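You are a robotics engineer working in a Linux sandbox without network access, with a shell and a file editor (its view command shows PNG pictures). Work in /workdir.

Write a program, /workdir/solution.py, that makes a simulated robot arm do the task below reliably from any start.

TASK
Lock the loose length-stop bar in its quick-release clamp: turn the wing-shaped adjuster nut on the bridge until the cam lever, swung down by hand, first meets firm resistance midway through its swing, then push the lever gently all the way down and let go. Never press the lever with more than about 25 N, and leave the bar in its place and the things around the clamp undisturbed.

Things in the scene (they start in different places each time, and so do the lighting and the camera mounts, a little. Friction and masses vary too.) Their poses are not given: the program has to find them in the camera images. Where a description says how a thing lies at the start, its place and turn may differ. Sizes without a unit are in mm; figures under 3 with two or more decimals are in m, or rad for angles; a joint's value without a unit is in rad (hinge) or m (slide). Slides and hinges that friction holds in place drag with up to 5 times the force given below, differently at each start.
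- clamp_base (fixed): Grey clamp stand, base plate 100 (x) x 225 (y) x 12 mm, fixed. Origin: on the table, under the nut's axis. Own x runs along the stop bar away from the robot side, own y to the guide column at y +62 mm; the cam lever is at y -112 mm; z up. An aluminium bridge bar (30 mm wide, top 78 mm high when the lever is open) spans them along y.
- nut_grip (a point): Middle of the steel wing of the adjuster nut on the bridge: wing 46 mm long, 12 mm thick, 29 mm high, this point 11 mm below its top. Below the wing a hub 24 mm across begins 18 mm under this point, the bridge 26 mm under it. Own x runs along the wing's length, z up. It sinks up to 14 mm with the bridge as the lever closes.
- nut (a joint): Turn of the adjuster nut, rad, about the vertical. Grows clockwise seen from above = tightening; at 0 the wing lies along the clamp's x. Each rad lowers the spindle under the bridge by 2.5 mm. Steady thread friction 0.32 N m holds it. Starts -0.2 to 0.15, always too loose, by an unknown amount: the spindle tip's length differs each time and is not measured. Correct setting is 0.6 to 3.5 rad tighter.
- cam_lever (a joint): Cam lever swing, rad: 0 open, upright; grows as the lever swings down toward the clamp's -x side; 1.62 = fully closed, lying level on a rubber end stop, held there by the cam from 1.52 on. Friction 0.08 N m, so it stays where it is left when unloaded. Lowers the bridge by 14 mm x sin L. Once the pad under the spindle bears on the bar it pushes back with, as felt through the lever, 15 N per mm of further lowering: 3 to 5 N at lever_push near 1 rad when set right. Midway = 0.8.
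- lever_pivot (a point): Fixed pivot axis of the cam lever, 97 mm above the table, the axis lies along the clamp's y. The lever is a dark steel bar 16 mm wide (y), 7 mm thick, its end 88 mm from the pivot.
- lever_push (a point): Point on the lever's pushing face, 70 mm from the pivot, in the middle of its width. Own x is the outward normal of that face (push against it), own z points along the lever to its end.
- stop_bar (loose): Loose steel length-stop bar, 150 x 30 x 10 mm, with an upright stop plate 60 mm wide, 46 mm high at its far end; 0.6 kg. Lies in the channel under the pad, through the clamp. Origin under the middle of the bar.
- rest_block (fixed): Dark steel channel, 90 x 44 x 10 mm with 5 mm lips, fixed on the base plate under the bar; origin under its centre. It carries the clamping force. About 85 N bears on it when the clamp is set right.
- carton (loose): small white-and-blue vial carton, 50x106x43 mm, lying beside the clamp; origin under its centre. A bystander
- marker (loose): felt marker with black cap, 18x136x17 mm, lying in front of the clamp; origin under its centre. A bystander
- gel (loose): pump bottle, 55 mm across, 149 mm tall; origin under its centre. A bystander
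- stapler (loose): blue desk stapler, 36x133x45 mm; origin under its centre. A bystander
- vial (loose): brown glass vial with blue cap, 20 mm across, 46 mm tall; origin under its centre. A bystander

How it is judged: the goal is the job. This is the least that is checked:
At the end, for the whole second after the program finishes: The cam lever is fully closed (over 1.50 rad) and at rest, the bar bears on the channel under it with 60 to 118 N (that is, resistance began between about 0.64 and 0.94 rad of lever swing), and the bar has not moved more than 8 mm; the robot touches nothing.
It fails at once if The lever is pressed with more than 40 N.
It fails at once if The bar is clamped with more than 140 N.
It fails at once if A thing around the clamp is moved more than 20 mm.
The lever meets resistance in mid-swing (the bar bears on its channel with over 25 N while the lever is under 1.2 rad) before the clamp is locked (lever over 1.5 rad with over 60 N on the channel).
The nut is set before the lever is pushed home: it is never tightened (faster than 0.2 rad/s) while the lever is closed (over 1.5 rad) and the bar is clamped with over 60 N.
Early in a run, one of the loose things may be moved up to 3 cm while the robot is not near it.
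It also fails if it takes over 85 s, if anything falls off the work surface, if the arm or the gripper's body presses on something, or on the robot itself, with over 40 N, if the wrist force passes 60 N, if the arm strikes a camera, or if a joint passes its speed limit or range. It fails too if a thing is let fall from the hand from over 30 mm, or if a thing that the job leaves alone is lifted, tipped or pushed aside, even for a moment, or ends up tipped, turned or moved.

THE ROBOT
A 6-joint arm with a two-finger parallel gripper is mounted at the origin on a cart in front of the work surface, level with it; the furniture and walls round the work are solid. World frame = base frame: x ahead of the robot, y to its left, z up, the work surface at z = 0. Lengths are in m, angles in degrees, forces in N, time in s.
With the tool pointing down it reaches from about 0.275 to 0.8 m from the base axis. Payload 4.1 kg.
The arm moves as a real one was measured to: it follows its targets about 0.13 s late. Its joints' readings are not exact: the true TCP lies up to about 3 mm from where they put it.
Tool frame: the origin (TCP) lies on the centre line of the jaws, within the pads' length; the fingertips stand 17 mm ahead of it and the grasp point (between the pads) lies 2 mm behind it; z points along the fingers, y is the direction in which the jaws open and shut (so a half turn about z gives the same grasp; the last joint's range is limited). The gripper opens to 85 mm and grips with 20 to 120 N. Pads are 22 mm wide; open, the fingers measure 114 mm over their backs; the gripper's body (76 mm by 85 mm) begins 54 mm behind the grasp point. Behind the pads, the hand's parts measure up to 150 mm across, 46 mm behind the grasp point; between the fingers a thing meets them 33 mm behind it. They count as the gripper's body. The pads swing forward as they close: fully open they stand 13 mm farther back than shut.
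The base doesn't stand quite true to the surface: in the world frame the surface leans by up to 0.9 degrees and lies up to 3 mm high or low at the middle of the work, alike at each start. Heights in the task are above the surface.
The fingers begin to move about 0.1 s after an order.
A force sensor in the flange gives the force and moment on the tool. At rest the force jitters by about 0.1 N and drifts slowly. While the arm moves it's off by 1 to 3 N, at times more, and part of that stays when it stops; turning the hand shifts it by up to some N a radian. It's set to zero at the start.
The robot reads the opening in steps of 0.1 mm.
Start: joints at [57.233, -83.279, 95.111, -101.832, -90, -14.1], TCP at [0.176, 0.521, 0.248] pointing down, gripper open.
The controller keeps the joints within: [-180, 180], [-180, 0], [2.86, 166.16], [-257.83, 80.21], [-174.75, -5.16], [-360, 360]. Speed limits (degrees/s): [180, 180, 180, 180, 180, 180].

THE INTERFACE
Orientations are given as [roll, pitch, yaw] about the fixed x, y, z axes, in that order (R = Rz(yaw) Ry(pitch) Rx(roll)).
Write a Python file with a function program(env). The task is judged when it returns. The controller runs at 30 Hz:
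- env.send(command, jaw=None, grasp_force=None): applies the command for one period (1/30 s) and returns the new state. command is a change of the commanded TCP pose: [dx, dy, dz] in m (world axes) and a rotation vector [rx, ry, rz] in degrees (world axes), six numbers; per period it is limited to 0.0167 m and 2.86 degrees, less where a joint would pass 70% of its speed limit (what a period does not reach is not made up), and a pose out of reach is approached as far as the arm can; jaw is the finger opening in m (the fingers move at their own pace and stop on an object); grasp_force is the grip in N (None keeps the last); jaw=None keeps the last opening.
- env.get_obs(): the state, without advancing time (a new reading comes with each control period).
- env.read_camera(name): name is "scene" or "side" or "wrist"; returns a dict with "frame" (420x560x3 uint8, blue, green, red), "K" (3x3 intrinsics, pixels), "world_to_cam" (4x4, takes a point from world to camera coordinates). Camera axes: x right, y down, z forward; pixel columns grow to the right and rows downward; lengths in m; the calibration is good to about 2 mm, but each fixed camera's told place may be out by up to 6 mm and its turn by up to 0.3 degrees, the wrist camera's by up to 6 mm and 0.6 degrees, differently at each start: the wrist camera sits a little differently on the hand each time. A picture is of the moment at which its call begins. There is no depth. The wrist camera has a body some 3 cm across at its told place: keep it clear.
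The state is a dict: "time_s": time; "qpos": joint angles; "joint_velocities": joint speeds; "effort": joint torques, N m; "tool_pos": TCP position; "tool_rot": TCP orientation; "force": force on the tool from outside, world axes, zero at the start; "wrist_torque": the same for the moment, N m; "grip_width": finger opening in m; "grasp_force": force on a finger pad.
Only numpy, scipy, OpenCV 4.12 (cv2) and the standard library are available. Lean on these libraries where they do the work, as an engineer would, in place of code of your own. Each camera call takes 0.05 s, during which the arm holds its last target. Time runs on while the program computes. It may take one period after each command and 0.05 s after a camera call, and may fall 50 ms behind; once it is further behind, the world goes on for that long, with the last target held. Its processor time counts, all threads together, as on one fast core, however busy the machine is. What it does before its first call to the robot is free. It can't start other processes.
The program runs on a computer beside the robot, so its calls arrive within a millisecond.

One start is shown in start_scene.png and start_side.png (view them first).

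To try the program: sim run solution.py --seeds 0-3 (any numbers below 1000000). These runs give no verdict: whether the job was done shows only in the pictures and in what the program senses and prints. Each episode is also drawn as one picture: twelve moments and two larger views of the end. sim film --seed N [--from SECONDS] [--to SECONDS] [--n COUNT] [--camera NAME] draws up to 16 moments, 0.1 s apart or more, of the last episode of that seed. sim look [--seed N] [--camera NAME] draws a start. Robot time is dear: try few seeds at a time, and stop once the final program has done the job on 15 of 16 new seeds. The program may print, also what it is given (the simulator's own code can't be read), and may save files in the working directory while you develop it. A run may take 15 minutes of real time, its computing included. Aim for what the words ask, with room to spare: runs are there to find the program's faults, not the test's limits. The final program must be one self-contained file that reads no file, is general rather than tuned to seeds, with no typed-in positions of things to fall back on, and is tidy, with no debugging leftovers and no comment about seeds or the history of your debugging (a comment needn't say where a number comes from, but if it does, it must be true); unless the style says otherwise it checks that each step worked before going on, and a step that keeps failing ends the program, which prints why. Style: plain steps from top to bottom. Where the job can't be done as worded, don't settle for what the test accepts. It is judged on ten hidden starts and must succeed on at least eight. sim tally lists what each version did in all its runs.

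View /workdir/start_scene.png

View /workdir/start_side.png

```bash
cd /workdir; ls -la; sim --help; nproc; python3 -c "import scipy,numpy;print(scipy.__version__,numpy.__version__)"
```

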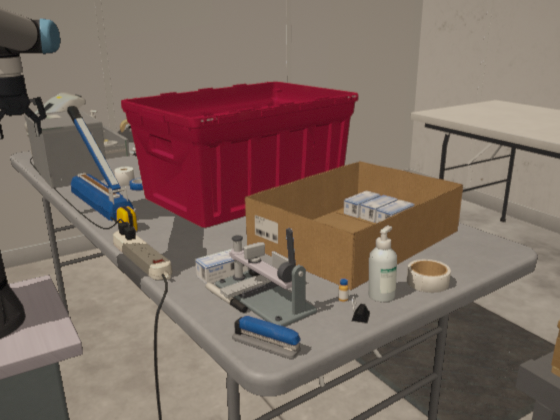

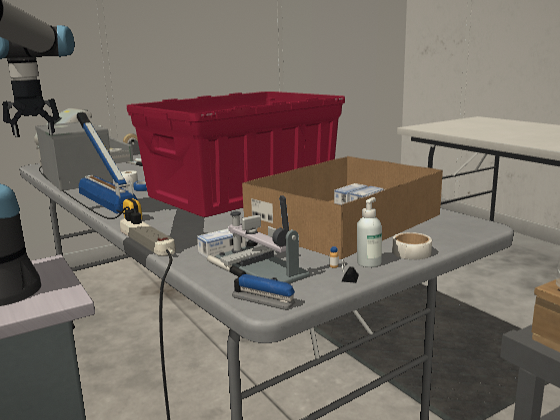

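```text
total 588
drwxr-xr-x  3 agent agent   4096 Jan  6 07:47 .
drwxr-xr-x 23 root  root    4096 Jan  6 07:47 ..
drwxr-xr-x  2 agent agent   4096 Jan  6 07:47 pics
-rw-r--r--  1 agent agent 278431 Jan  1  1970 start_scene.png
-rw-r--r--  1 agent agent 308811 Jan  1  1970 start_side.png
usage: sim [-h] {run,look,film,tally} ...

positional arguments:
  {run,look,film,tally}

options:
  -h, --help            show this help message and exit
4
1.16.1 2.3.5
```

```bash
cd /workdir; sim run --help; sim look --help; sim film --help; ls pics; sim look --seed 1 --camera wrist; sim look --seed 2
```

```text
usage: sim run [-h] [--seeds SEEDS] [--film] program

positional arguments:
  program

options:
  -h, --help     show this help message and exit
  --seeds SEEDS
  --film
usage: sim look [-h] [--seed SEED] [--camera CAMERA]

options:
  -h, --help       show this help message and exit
  --seed SEED
  --camera CAMERA
usage: sim film [-h] [--seed SEED] [--from START] [--to STOP] [--n N]
                [--camera CAMERA]

options:
  -h, --help       show this help message and exit
  --seed SEED
  --from START
  --to STOP
  --n N
  --camera CAMERA
picture: /workdir/pics/look_1.png
picture: /workdir/pics/look_2.png
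```

View /workdir/pics/look_1.png

View /workdir/pics/look_2.png

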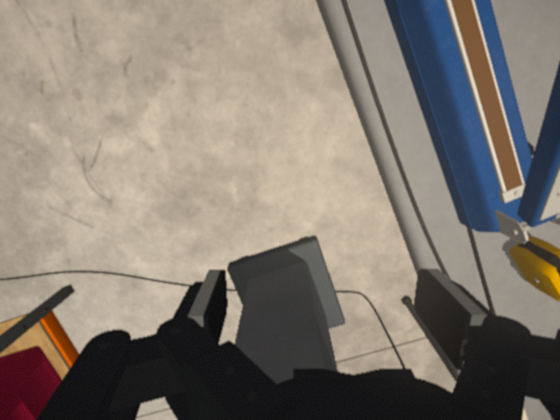

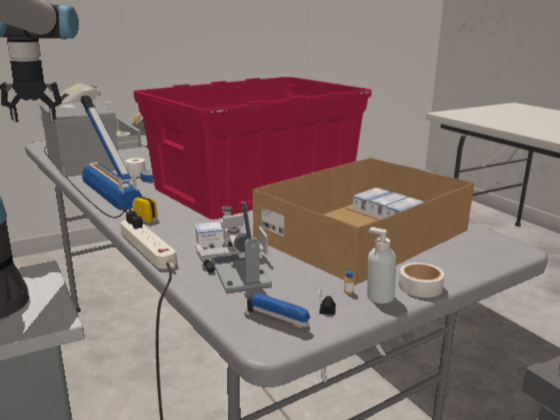

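```bash
cd /workdir; mkdir -p d; cat > p0.py <<'E'
import numpy as np, cv2, pickle, time
def program(env):
    np.set_printoptions(precision=4,suppress=True)
    o=env.get_obs(); print(o)
    D={'obs':o}
    for n in ['scene','side','wrist']:
        c=env.read_camera(n); D[n]=c
        print(n,c['K'],np.linalg.inv(c['world_to_cam']))
    pickle.dump(D,open('d/s_%d.pkl'%(time.time()*1000),'wb'))
E
sim run p0.py --seeds 0; ls d; for s in 3 4 5 6 7 8; do sim look --seed $s; done; python3 -c "
import cv2,numpy as np
im=[cv2.resize(cv2.imread(f'pics/look_{s}.png')[170:370,150:450],None,fx=2,fy=2,interpolation=cv2.INTER_CUBIC) for s in range(3,9)]
cv2.imwrite('m.png',np.vstack([np.hstack(im[:3]),np.hstack(im[3:])]))"
```

View /workdir/m.png

```text
seed 0: ran (1.45 s)
  peaks (forces smoothed over 0.04 s; joint_speed as a share of its limit): {'wrist_N': 0.04, 'joint_speed': 0.0}
  printed:
    {'time_s': 0.0, 'qpos': array([  57.2323,  -83.2794,   95.1115, -101.8316,  -90.0002,  -14.1009]), 'joint_velocities': array([ 0.0935, -0.0327, -0.1138, -0.1131, -0.0887, -0.0382]), 'effort': array([  0.4158, -28.0743, -22.6704,  -2.5153,   0.023 ,   0.0015]), 'tool_pos': array([0.176 , 0.5211, 0.2483]), 'tool_rot': array([179.9999,   0.0005,  71.3332]), 'force': array([0., 0., 0.]), 'wrist_torque': array([-0.    , -0.0006,  0.0004]), 'grasp_force': 0.0, 'grip_width': 0.085396}
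    scene [[550.1526   0.     276.4082]
     [  0.     550.1526 221.1115]
     [  0.       0.       1.    ]] [[ 0.8736 -0.1847  0.4502  0.0339]
     [-0.4863 -0.3004  0.8205 -1.0864]
     [-0.0163 -0.9358 -0.3522  0.538 ]
     [ 0.      0.      0.      1.    ]]
    side [[545.5273   0.     274.4864]
     [  0.     545.5273 206.9057]
     [  0.       0.       1.    ]] [[ 0.8603 -0.147   0.4881 -0.0681]
     [-0.5097 -0.2316  0.8286 -1.205 ]
     [-0.0088 -0.9616 -0.2742  0.4828]
     [ 0.      0.      0.      1.    ]]
    wrist [[318.5088   0.     278.5713]
     [  0.     318.5088 209.9252]
     [  0.       0.       1.    ]] [[ 0.9475 -0.307  -0.0891  0.1764]
     [-0.3196 -0.9094 -0.2661  0.5966]
     [ 0.0007  0.2806 -0.9598  0.3741]
     [ 0.      0.      0.      1.    ]]
1 run
s_1799221725363.pkl
picture: /workdir/pics/look_3.png
picture: /workdir/pics/look_4.png
picture: /workdir/pics/look_5.png
picture: /workdir/pics/look_6.png
picture: /workdir/pics/look_7.png
picture: /workdir/pics/look_8.png
```

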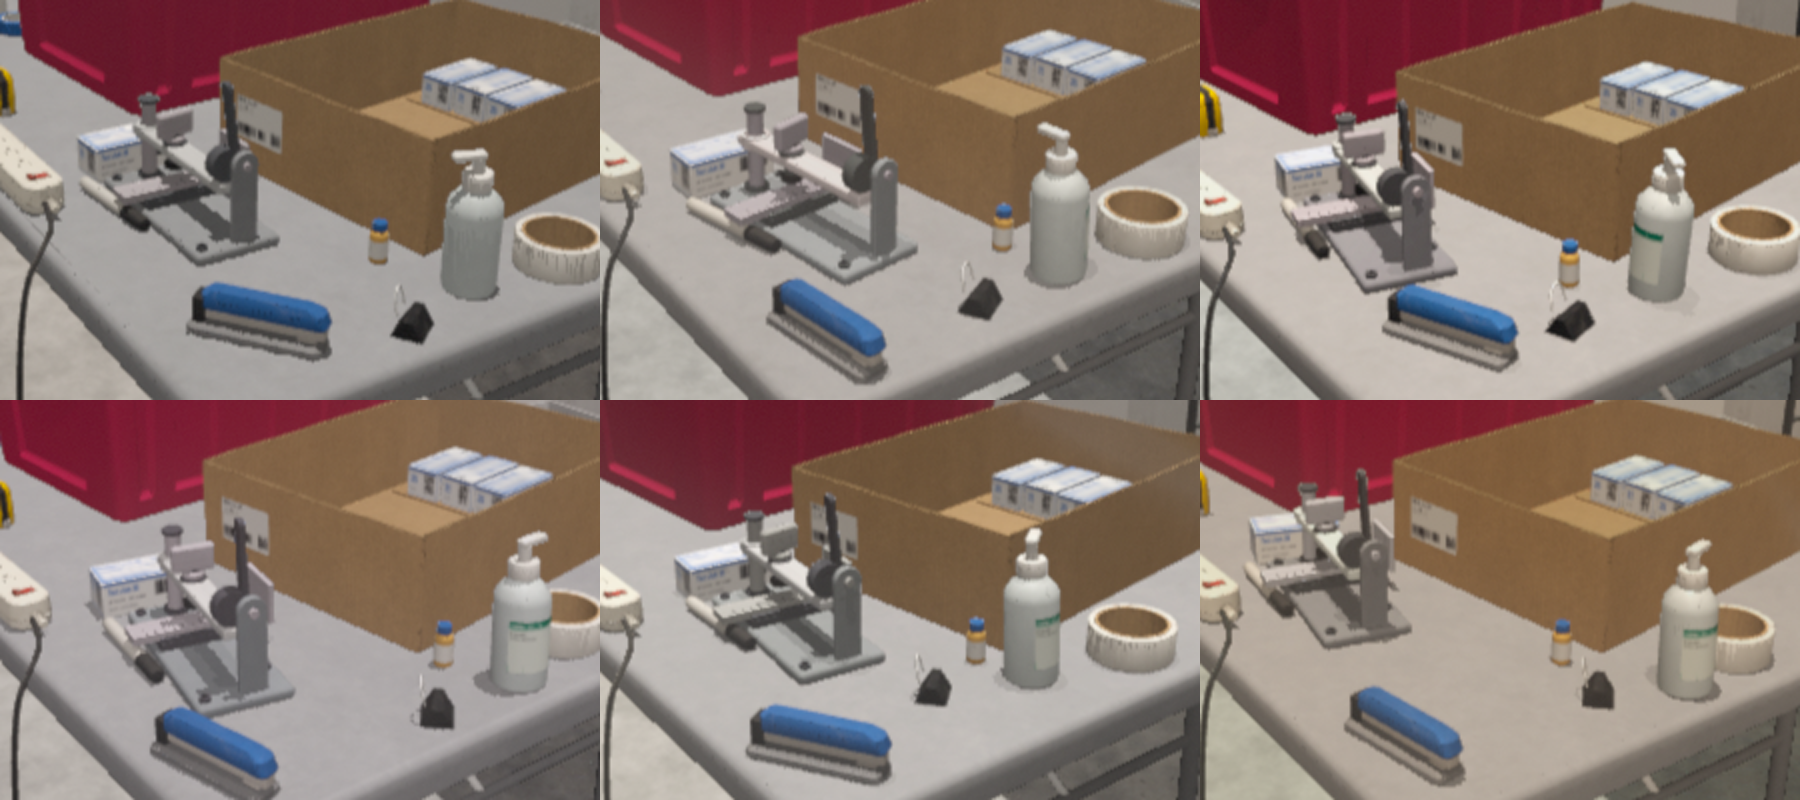

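```bash
cd /workdir; python3 -c "
import pickle,glob,numpy as np,cv2
from scipy.spatial.transform import Rotation as R
D=pickle.load(open(glob.glob('d/s_*')[0],'rb'))
c=D['scene'];T=np.linalg.inv(c['world_to_cam'])
def bp(u,v,z):
  d=T[:3,:3]@np.linalg.inv(c['K'])@[u,v,1];return T[:3,3]+d*(z-T[2,3])/d[2]
print(bp(290,231,.185),bp(252,256,.1),bp(280,325,0.01),bp(322,308,.01),bp(335,282,0),bp(247,250,0),bp(205,227,0))
o=D['obs'];H=np.eye(4);H[:3,:3]=R.from_euler('xyz',o['tool_rot'],degrees=True).as_matrix();H[:3,3]=o['tool_pos']
print((np.linalg.inv(H)@np.linalg.inv(D['wrist']['world_to_cam'])).round(4))
cv2.imwrite('m.png',np.hstack([cv2.resize(D[n]['frame'][180:350,180:360],None,fx=5,fy=5,interpolation=cv2.INTER_CUBIC) for n in ['scene','side']]))
"
```

View /workdir/m.png

```text
[ 0.48143342 -0.3190948   0.185     ] [ 0.45997673 -0.20899225  0.1       ] [ 0.45403545 -0.32729971  0.01      ] [ 0.55346724 -0.3147278   0.01      ] [ 0.64857037 -0.22159304  0.        ] [0.56283134 0.02954171 0.        ] [0.53402191 0.22885354 0.        ]
[[ 4.000e-04 -9.598e-01 -2.806e-01  7.170e-02]
 [ 1.000e+00  2.000e-04  8.000e-04 -2.380e-02]
 [-7.000e-04 -2.806e-01  9.598e-01 -1.258e-01]
 [ 0.000e+00  0.000e+00  0.000e+00  1.000e+00]]
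```

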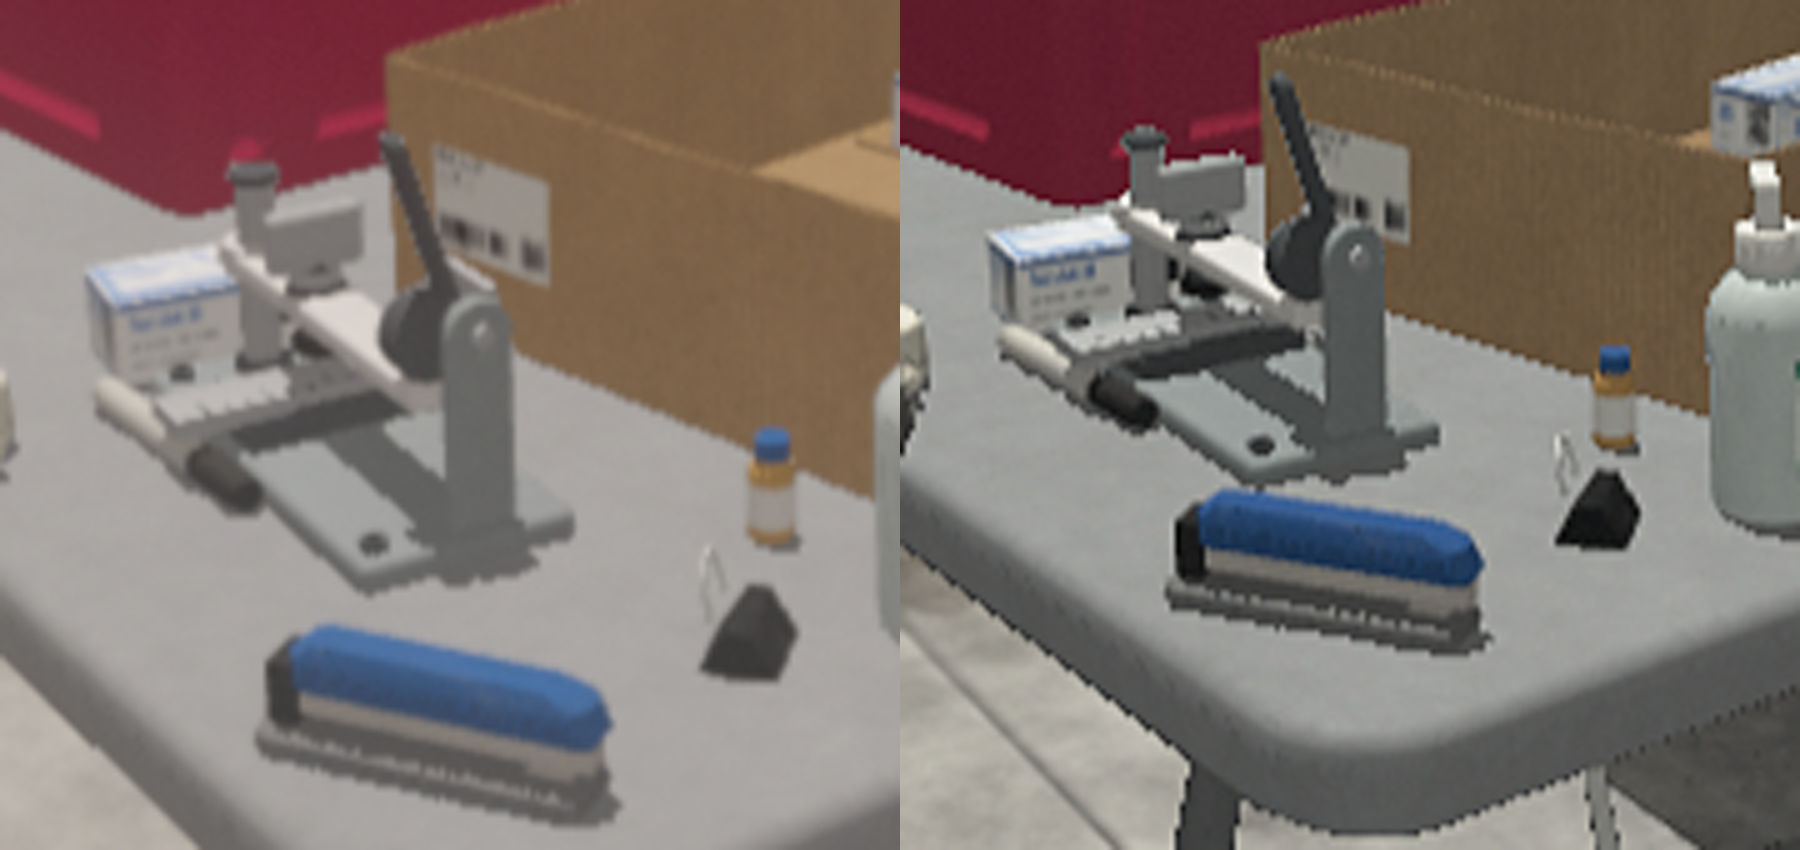

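```bash
cd /workdir; cat > p1.py <<'E'
import numpy as np, cv2, pickle, time
from scipy.spatial.transform import Rotation as R
def program(env):
    o=env.get_obs()
    S={'p':o['tool_pos'].copy(),'r':R.from_euler('xyz',o['tool_rot'],degrees=True)}
    log=[];views=[]
    def snap(n):
        c=env.read_camera(n); c['obs']=env.get_obs(); c['name']=n; views.append(c)
    def step(p,r,jaw=None):
        o=env.send(np.r_[p-S['p'],(r*S['r'].inv()).as_rotvec(degrees=True)],jaw=jaw); S['p']=p;S['r']=r
        o['cmd']=p; log.append(o)
    def move(p,yaw,pitch=0,v=.3,jaw=None):
        p=np.array(p);p0=S['p'];r0=S['r'];r=R.from_euler('xyz',[180,pitch,yaw],degrees=True)
        w=(r*r0.inv()).as_rotvec()
        n=int(30*max(.4,1.5*np.linalg.norm(p-p0)/v,1.5*np.linalg.norm(w)/1.35))+1
        for i in range(1,n+1):
            s=i/n;s=s*s*(3-2*s)
            step(p0+s*(p-p0),R.from_rotvec(s*w)*r0,jaw)
        for i in range(12): step(p,r)
    snap('scene');snap('side')
    move([.2,.45,.36],60)
    move([.47,-.22,.30],0,v=.4);snap('wrist');snap('scene');snap('side')
    move([.47,-.22,.23],0);snap('wrist')
    move([.40,-.24,.22],0);snap('wrist')
    move([.47,-.16,.23],80);snap('wrist')
    move([.47,-.28,.23],-80);snap('wrist')
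    move([.47,-.22,.23],0,jaw=0);snap('wrist');snap('scene');snap('side')
    for v in (.015,.03,.06):
        move([.43,-.22,.21],0,v=v);move([.47,-.22,.25],0,v=v)
    pickle.dump((views,log),open('d/v_%d.pkl'%(time.time()*1000),'wb'))
E
sim run p1.py --seeds 0; python3 -c "
import pickle,glob,numpy as np,cv2
V,L=pickle.load(open(sorted(glob.glob('d/v_*'))[-1],'rb'))
im=[cv2.resize(v['frame'],None,fx=1.2,fy=1.2) for v in V if v['name']=='wrist']
cv2.imwrite('m.png',np.vstack([np.hstack(im[:3]),np.hstack(im[3:])]))
import matplotlib"
```

View /workdir/m.png

```text
seed 0: ran (36.37 s)
  peaks (forces smoothed over 0.04 s; joint_speed as a share of its limit): {'wrist_N': 1.5, 'joint_speed': 0.39}
seed 0 drawn, picture: /workdir/pics/film_2_0.png
1 run
Traceback (most recent call last):
  File "<string>", line 6, in <module>
    import matplotlib
ModuleNotFoundError: No module named 'matplotlib'
```

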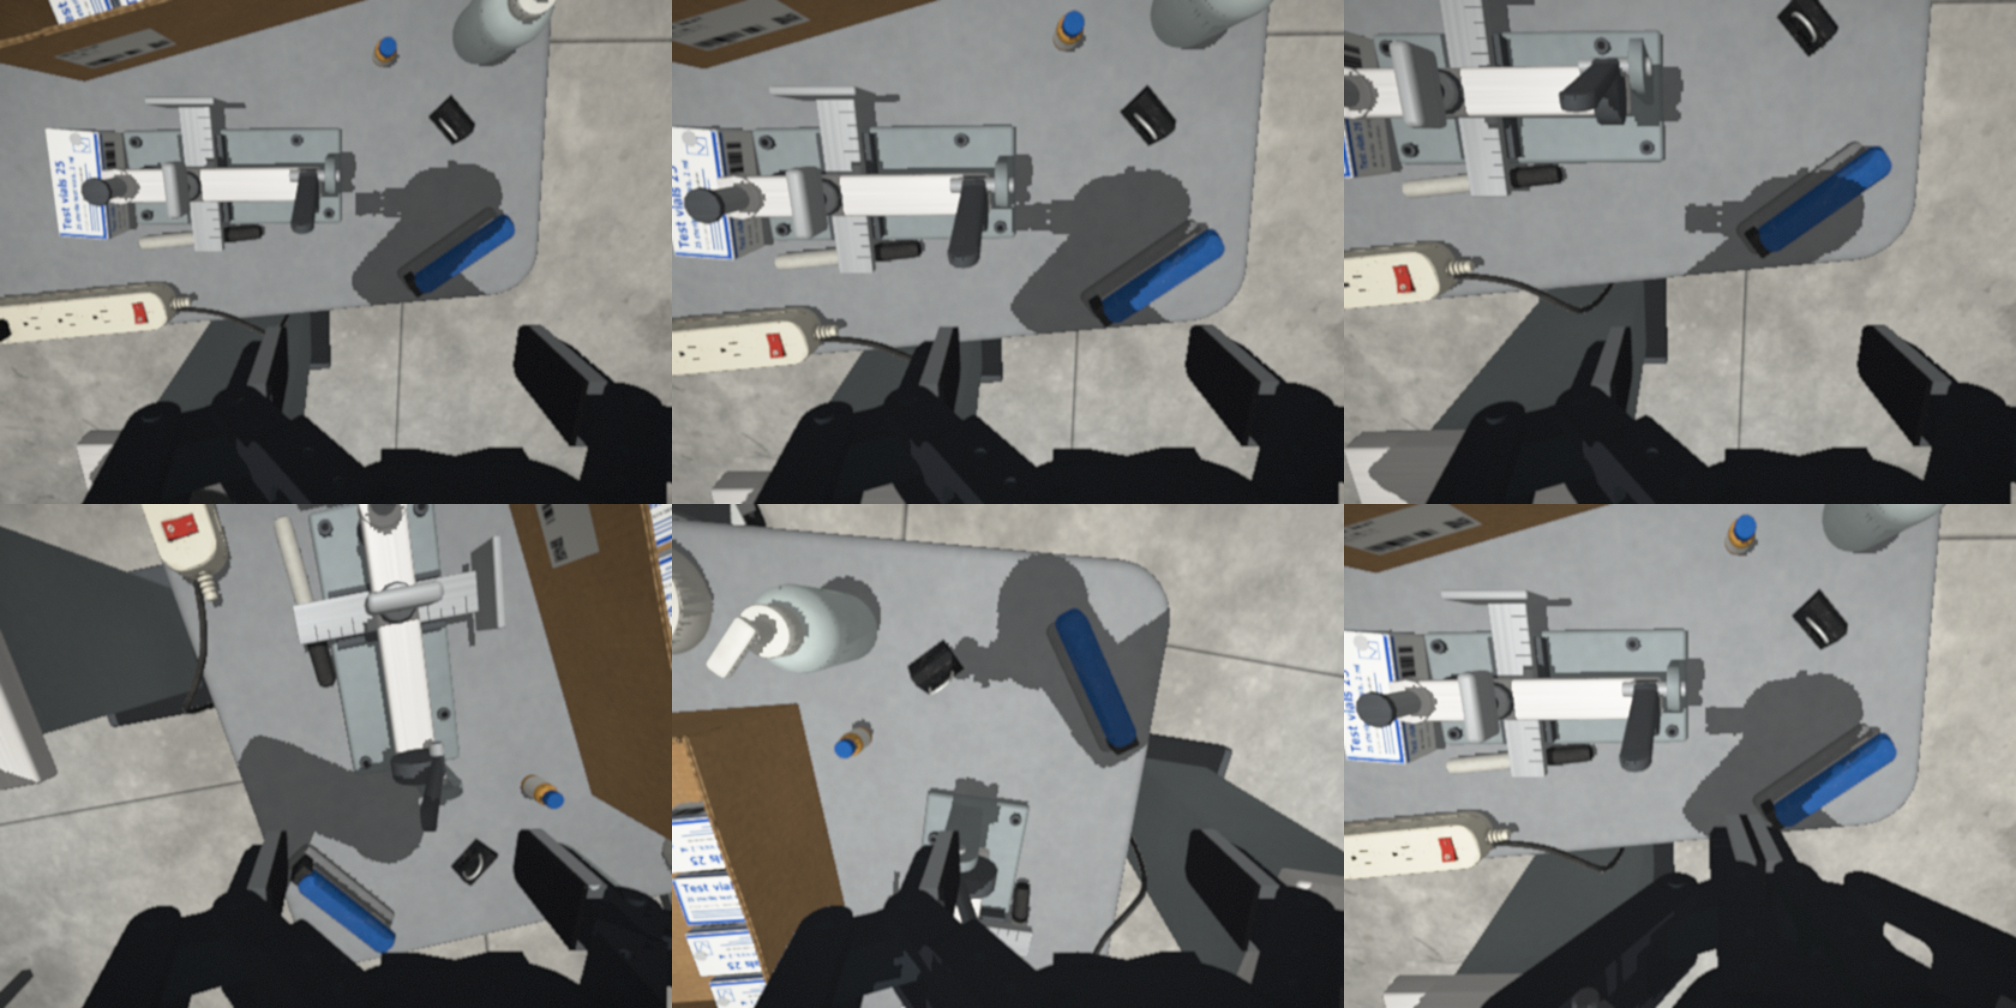

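```bash
cd /workdir; cat > plot.py <<'E'
import numpy as np,cv2
def plot(series,w=1400,h=300,title=''):
    im=np.full((h,w,3),255,np.uint8)
    xs=np.concatenate([s[0] for s in series]);ys=np.concatenate([s[1] for s in series])
    x0,x1,y0,y1=xs.min(),xs.max(),ys.min(),ys.max()+1e-9
    f=lambda x,y:np.c_[50+(x-x0)/(x1-x0)*(w-60),h-20-(y-y0)/(y1-y0)*(h-30)].astype(np.int32)
    def ticks(a,b,n):
        s=10**np.floor(np.log10((b-a)/n));s*=[m for m in (1,2,5,10) if (b-a)/(s*m)<=n][0];return np.arange(np.ceil(a/s)*s,b,s)
    for t in ticks(x0,x1,w//60):
        p=f(np.array([t,t]),np.array([y0,y1]));cv2.polylines(im,[p],0,(225,)*3);cv2.putText(im,'%g'%round(t,4),(p[0,0]-8,h-4),0,.4,(0,0,0))
    for t in ticks(y0,y1,9):
        p=f(np.array([x0,x1]),np.array([t,t]));cv2.polylines(im,[p],0,(225,)*3);cv2.putText(im,'%g'%round(t,4),(2,p[0,1]+4),0,.4,(0,0,0))
    C=[(0,0,220),(0,150,0),(220,0,0),(0,0,0),(200,0,200),(0,160,200)]
    for i,s in enumerate(series): cv2.polylines(im,[f(np.array(s[0]),np.array(s[1]))],0,C[i%6],1,cv2.LINE_AA)
    cv2.putText(im,title,(60,14),0,.5,(0,0,0))
    return im
E
python3 -c "
import pickle,glob,numpy as np,cv2
from plot import plot
V,L=pickle.load(open(sorted(glob.glob('d/v_*'))[-1],'rb'))
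W=[v['frame'] for v in V if v['name']=='wrist']
z=lambda a:cv2.resize(a,None,fx=3,fy=3,interpolation=cv2.INTER_CUBIC)
cv2.imwrite('m.png',np.hstack([np.vstack([z(W[1][60:240,0:330]),z(W[2][0:180,0:330])]),z(W[3][0:360,200:450])]))
t=np.array([o['time_s'] for o in L]);g=lambda k:np.array([o[k] for o in L])
cv2.imwrite('m2.png',np.vstack([plot([(t,a[:,i]) for i in range(3)],title=k) for k,a in [('F',g('force')),('T',g('wrist_torque')),('err',g('cmd')-g('tool_pos'))]]))
print(g('grip_width')[-1])
"
```

View /workdir/m.png

View /workdir/m2.png

```text
0.0
```

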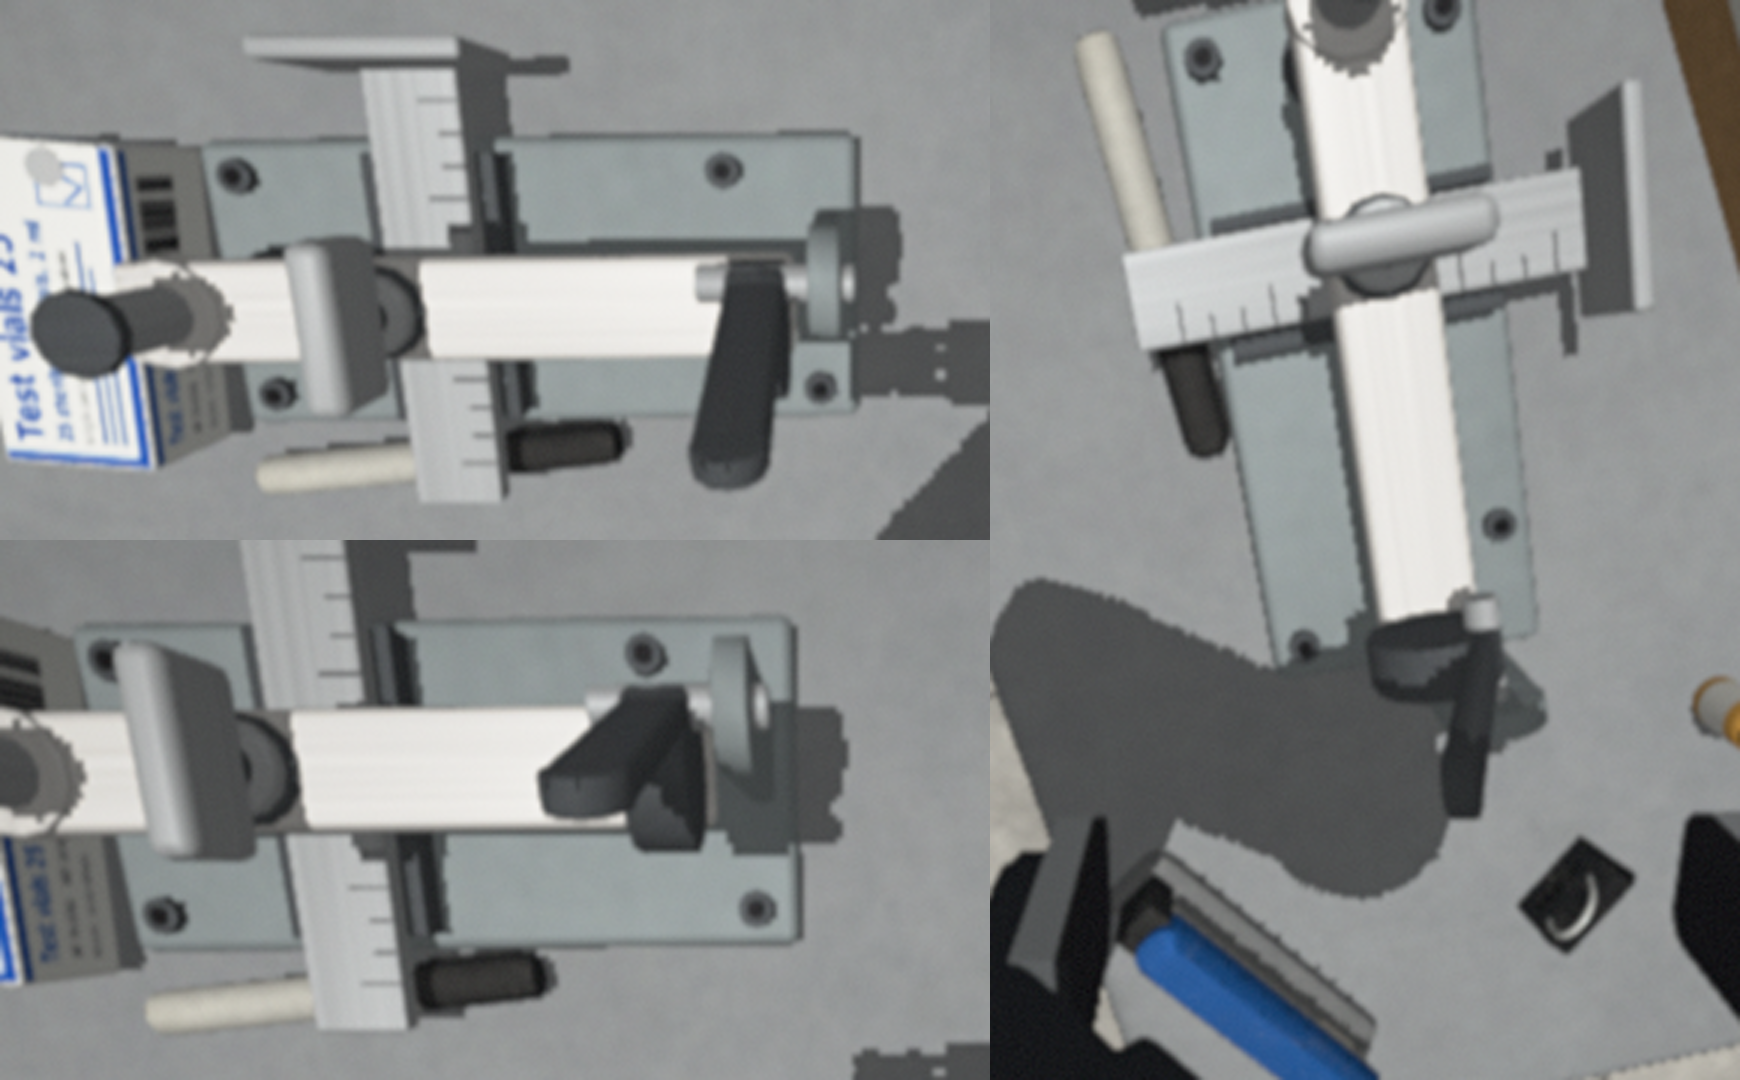

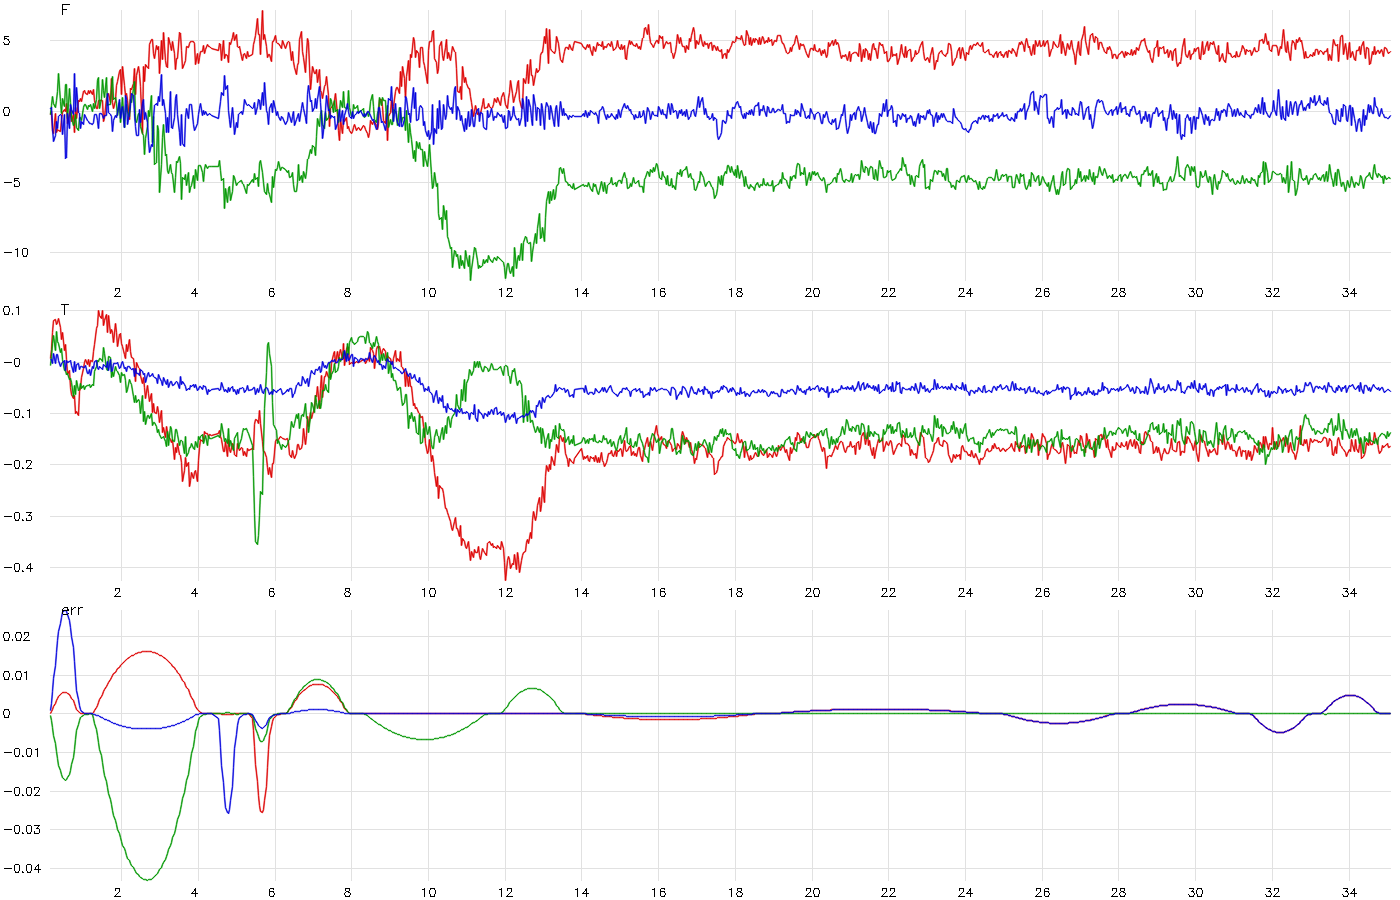

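```bash
cd /workdir; cat > tri.py <<'E'
import pickle,glob,numpy as np,cv2
np.set_printoptions(precision=1,suppress=True)
V,L=pickle.load(open(sorted(glob.glob('d/v_*'))[0],'rb'))
W=[v for v in V if v['name']=='wrist']
def px(i,X,Y):
    X=(X+.5)/3-.5;Y=(Y+.5)/3-.5
    return {1:(X,Y+60),2:(X,Y-180),3:(X-330+200,Y),0:((X+.5)*3/1.2-.5-.4,(Y+.5)*3/1.2-.9)}[i]
def tri(d):
    A=[]
    for i,p in d.items():
        u,v=px(i,*p);P=W[i]['K']@W[i]['world_to_cam'][:3];A+=[u*P[2]-P[0],v*P[2]-P[1]]
    A=np.array(A);return np.linalg.lstsq(A[:,:3],-A[:,3],rcond=None)[0]*1000
P=dict(A={1:(237,175),2:(104,659)},B={1:(723,170),2:(645,653)},C={1:(277,393),2:(164,914)},D={1:(820,386),2:(757,908)},
pm={1:(855,134),2:(790,619)},mm={1:(855,412),2:(797,942)},pp={1:(202,146),2:(76,626)},
cap={1:(78,333),0:(96,191)},ax={1:(697,283),2:(587,708)},ax2={1:(850,283),2:(763,707)},tip={1:(730,465),2:(585,792)},w1={1:(307,247),2:(131,647)},w2={1:(335,412),2:(177,852)},
br1={1:(420,262),2:(292,712)},br2={1:(431,358),2:(307,828)},post1={1:(822,211),2:(727,637)},bar={1:(420,501),2:(318,1028)},bar2={1:(502,499),2:(408,1027)})
for k,d in P.items(): print(k,tri(d))
for k,p in dict(A=(1442,8),B=(1499,524),C=(1203,57),D=(1304,646),ax=(1479,597)).items(): print(k,tri({**P[k],3:p}))
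E
python3 tri.py
```

```text
A [539.9   5.   23.6]
B [ 542.  -157.7   19.5]
C [464.5   6.3  18. ]
D [ 466.5 -190.1   14.8]
pm [ 553.9 -202.2    9.3]
mm [ 455.1 -203.     8.2]
pp [550.   18.4  16. ]
cap [501.7   0.1 109.7]
ax [ 513.1 -158.7  101. ]
ax2 [ 513.2 -199.5  100.8]
tip [ 487.2 -175.6  179.6]
w1 [523.1 -64.1 114.6]
w2 [480.7 -64.2 112.6]
br1 [516.3 -75.5  74.9]
br2 [488.1 -75.2  74.9]
post1 [ 531.  -191.1   88.5]
bar [429.2 -48.3  35.2]
bar2 [429.3 -76.8  33.3]
A [539.4   1.   29.4]
B [ 541.8 -158.6   25.1]
C [466.    1.4  25.3]
D [ 468.1 -190.7   25.1]
ax [ 513.6 -159.7  106.1]
```

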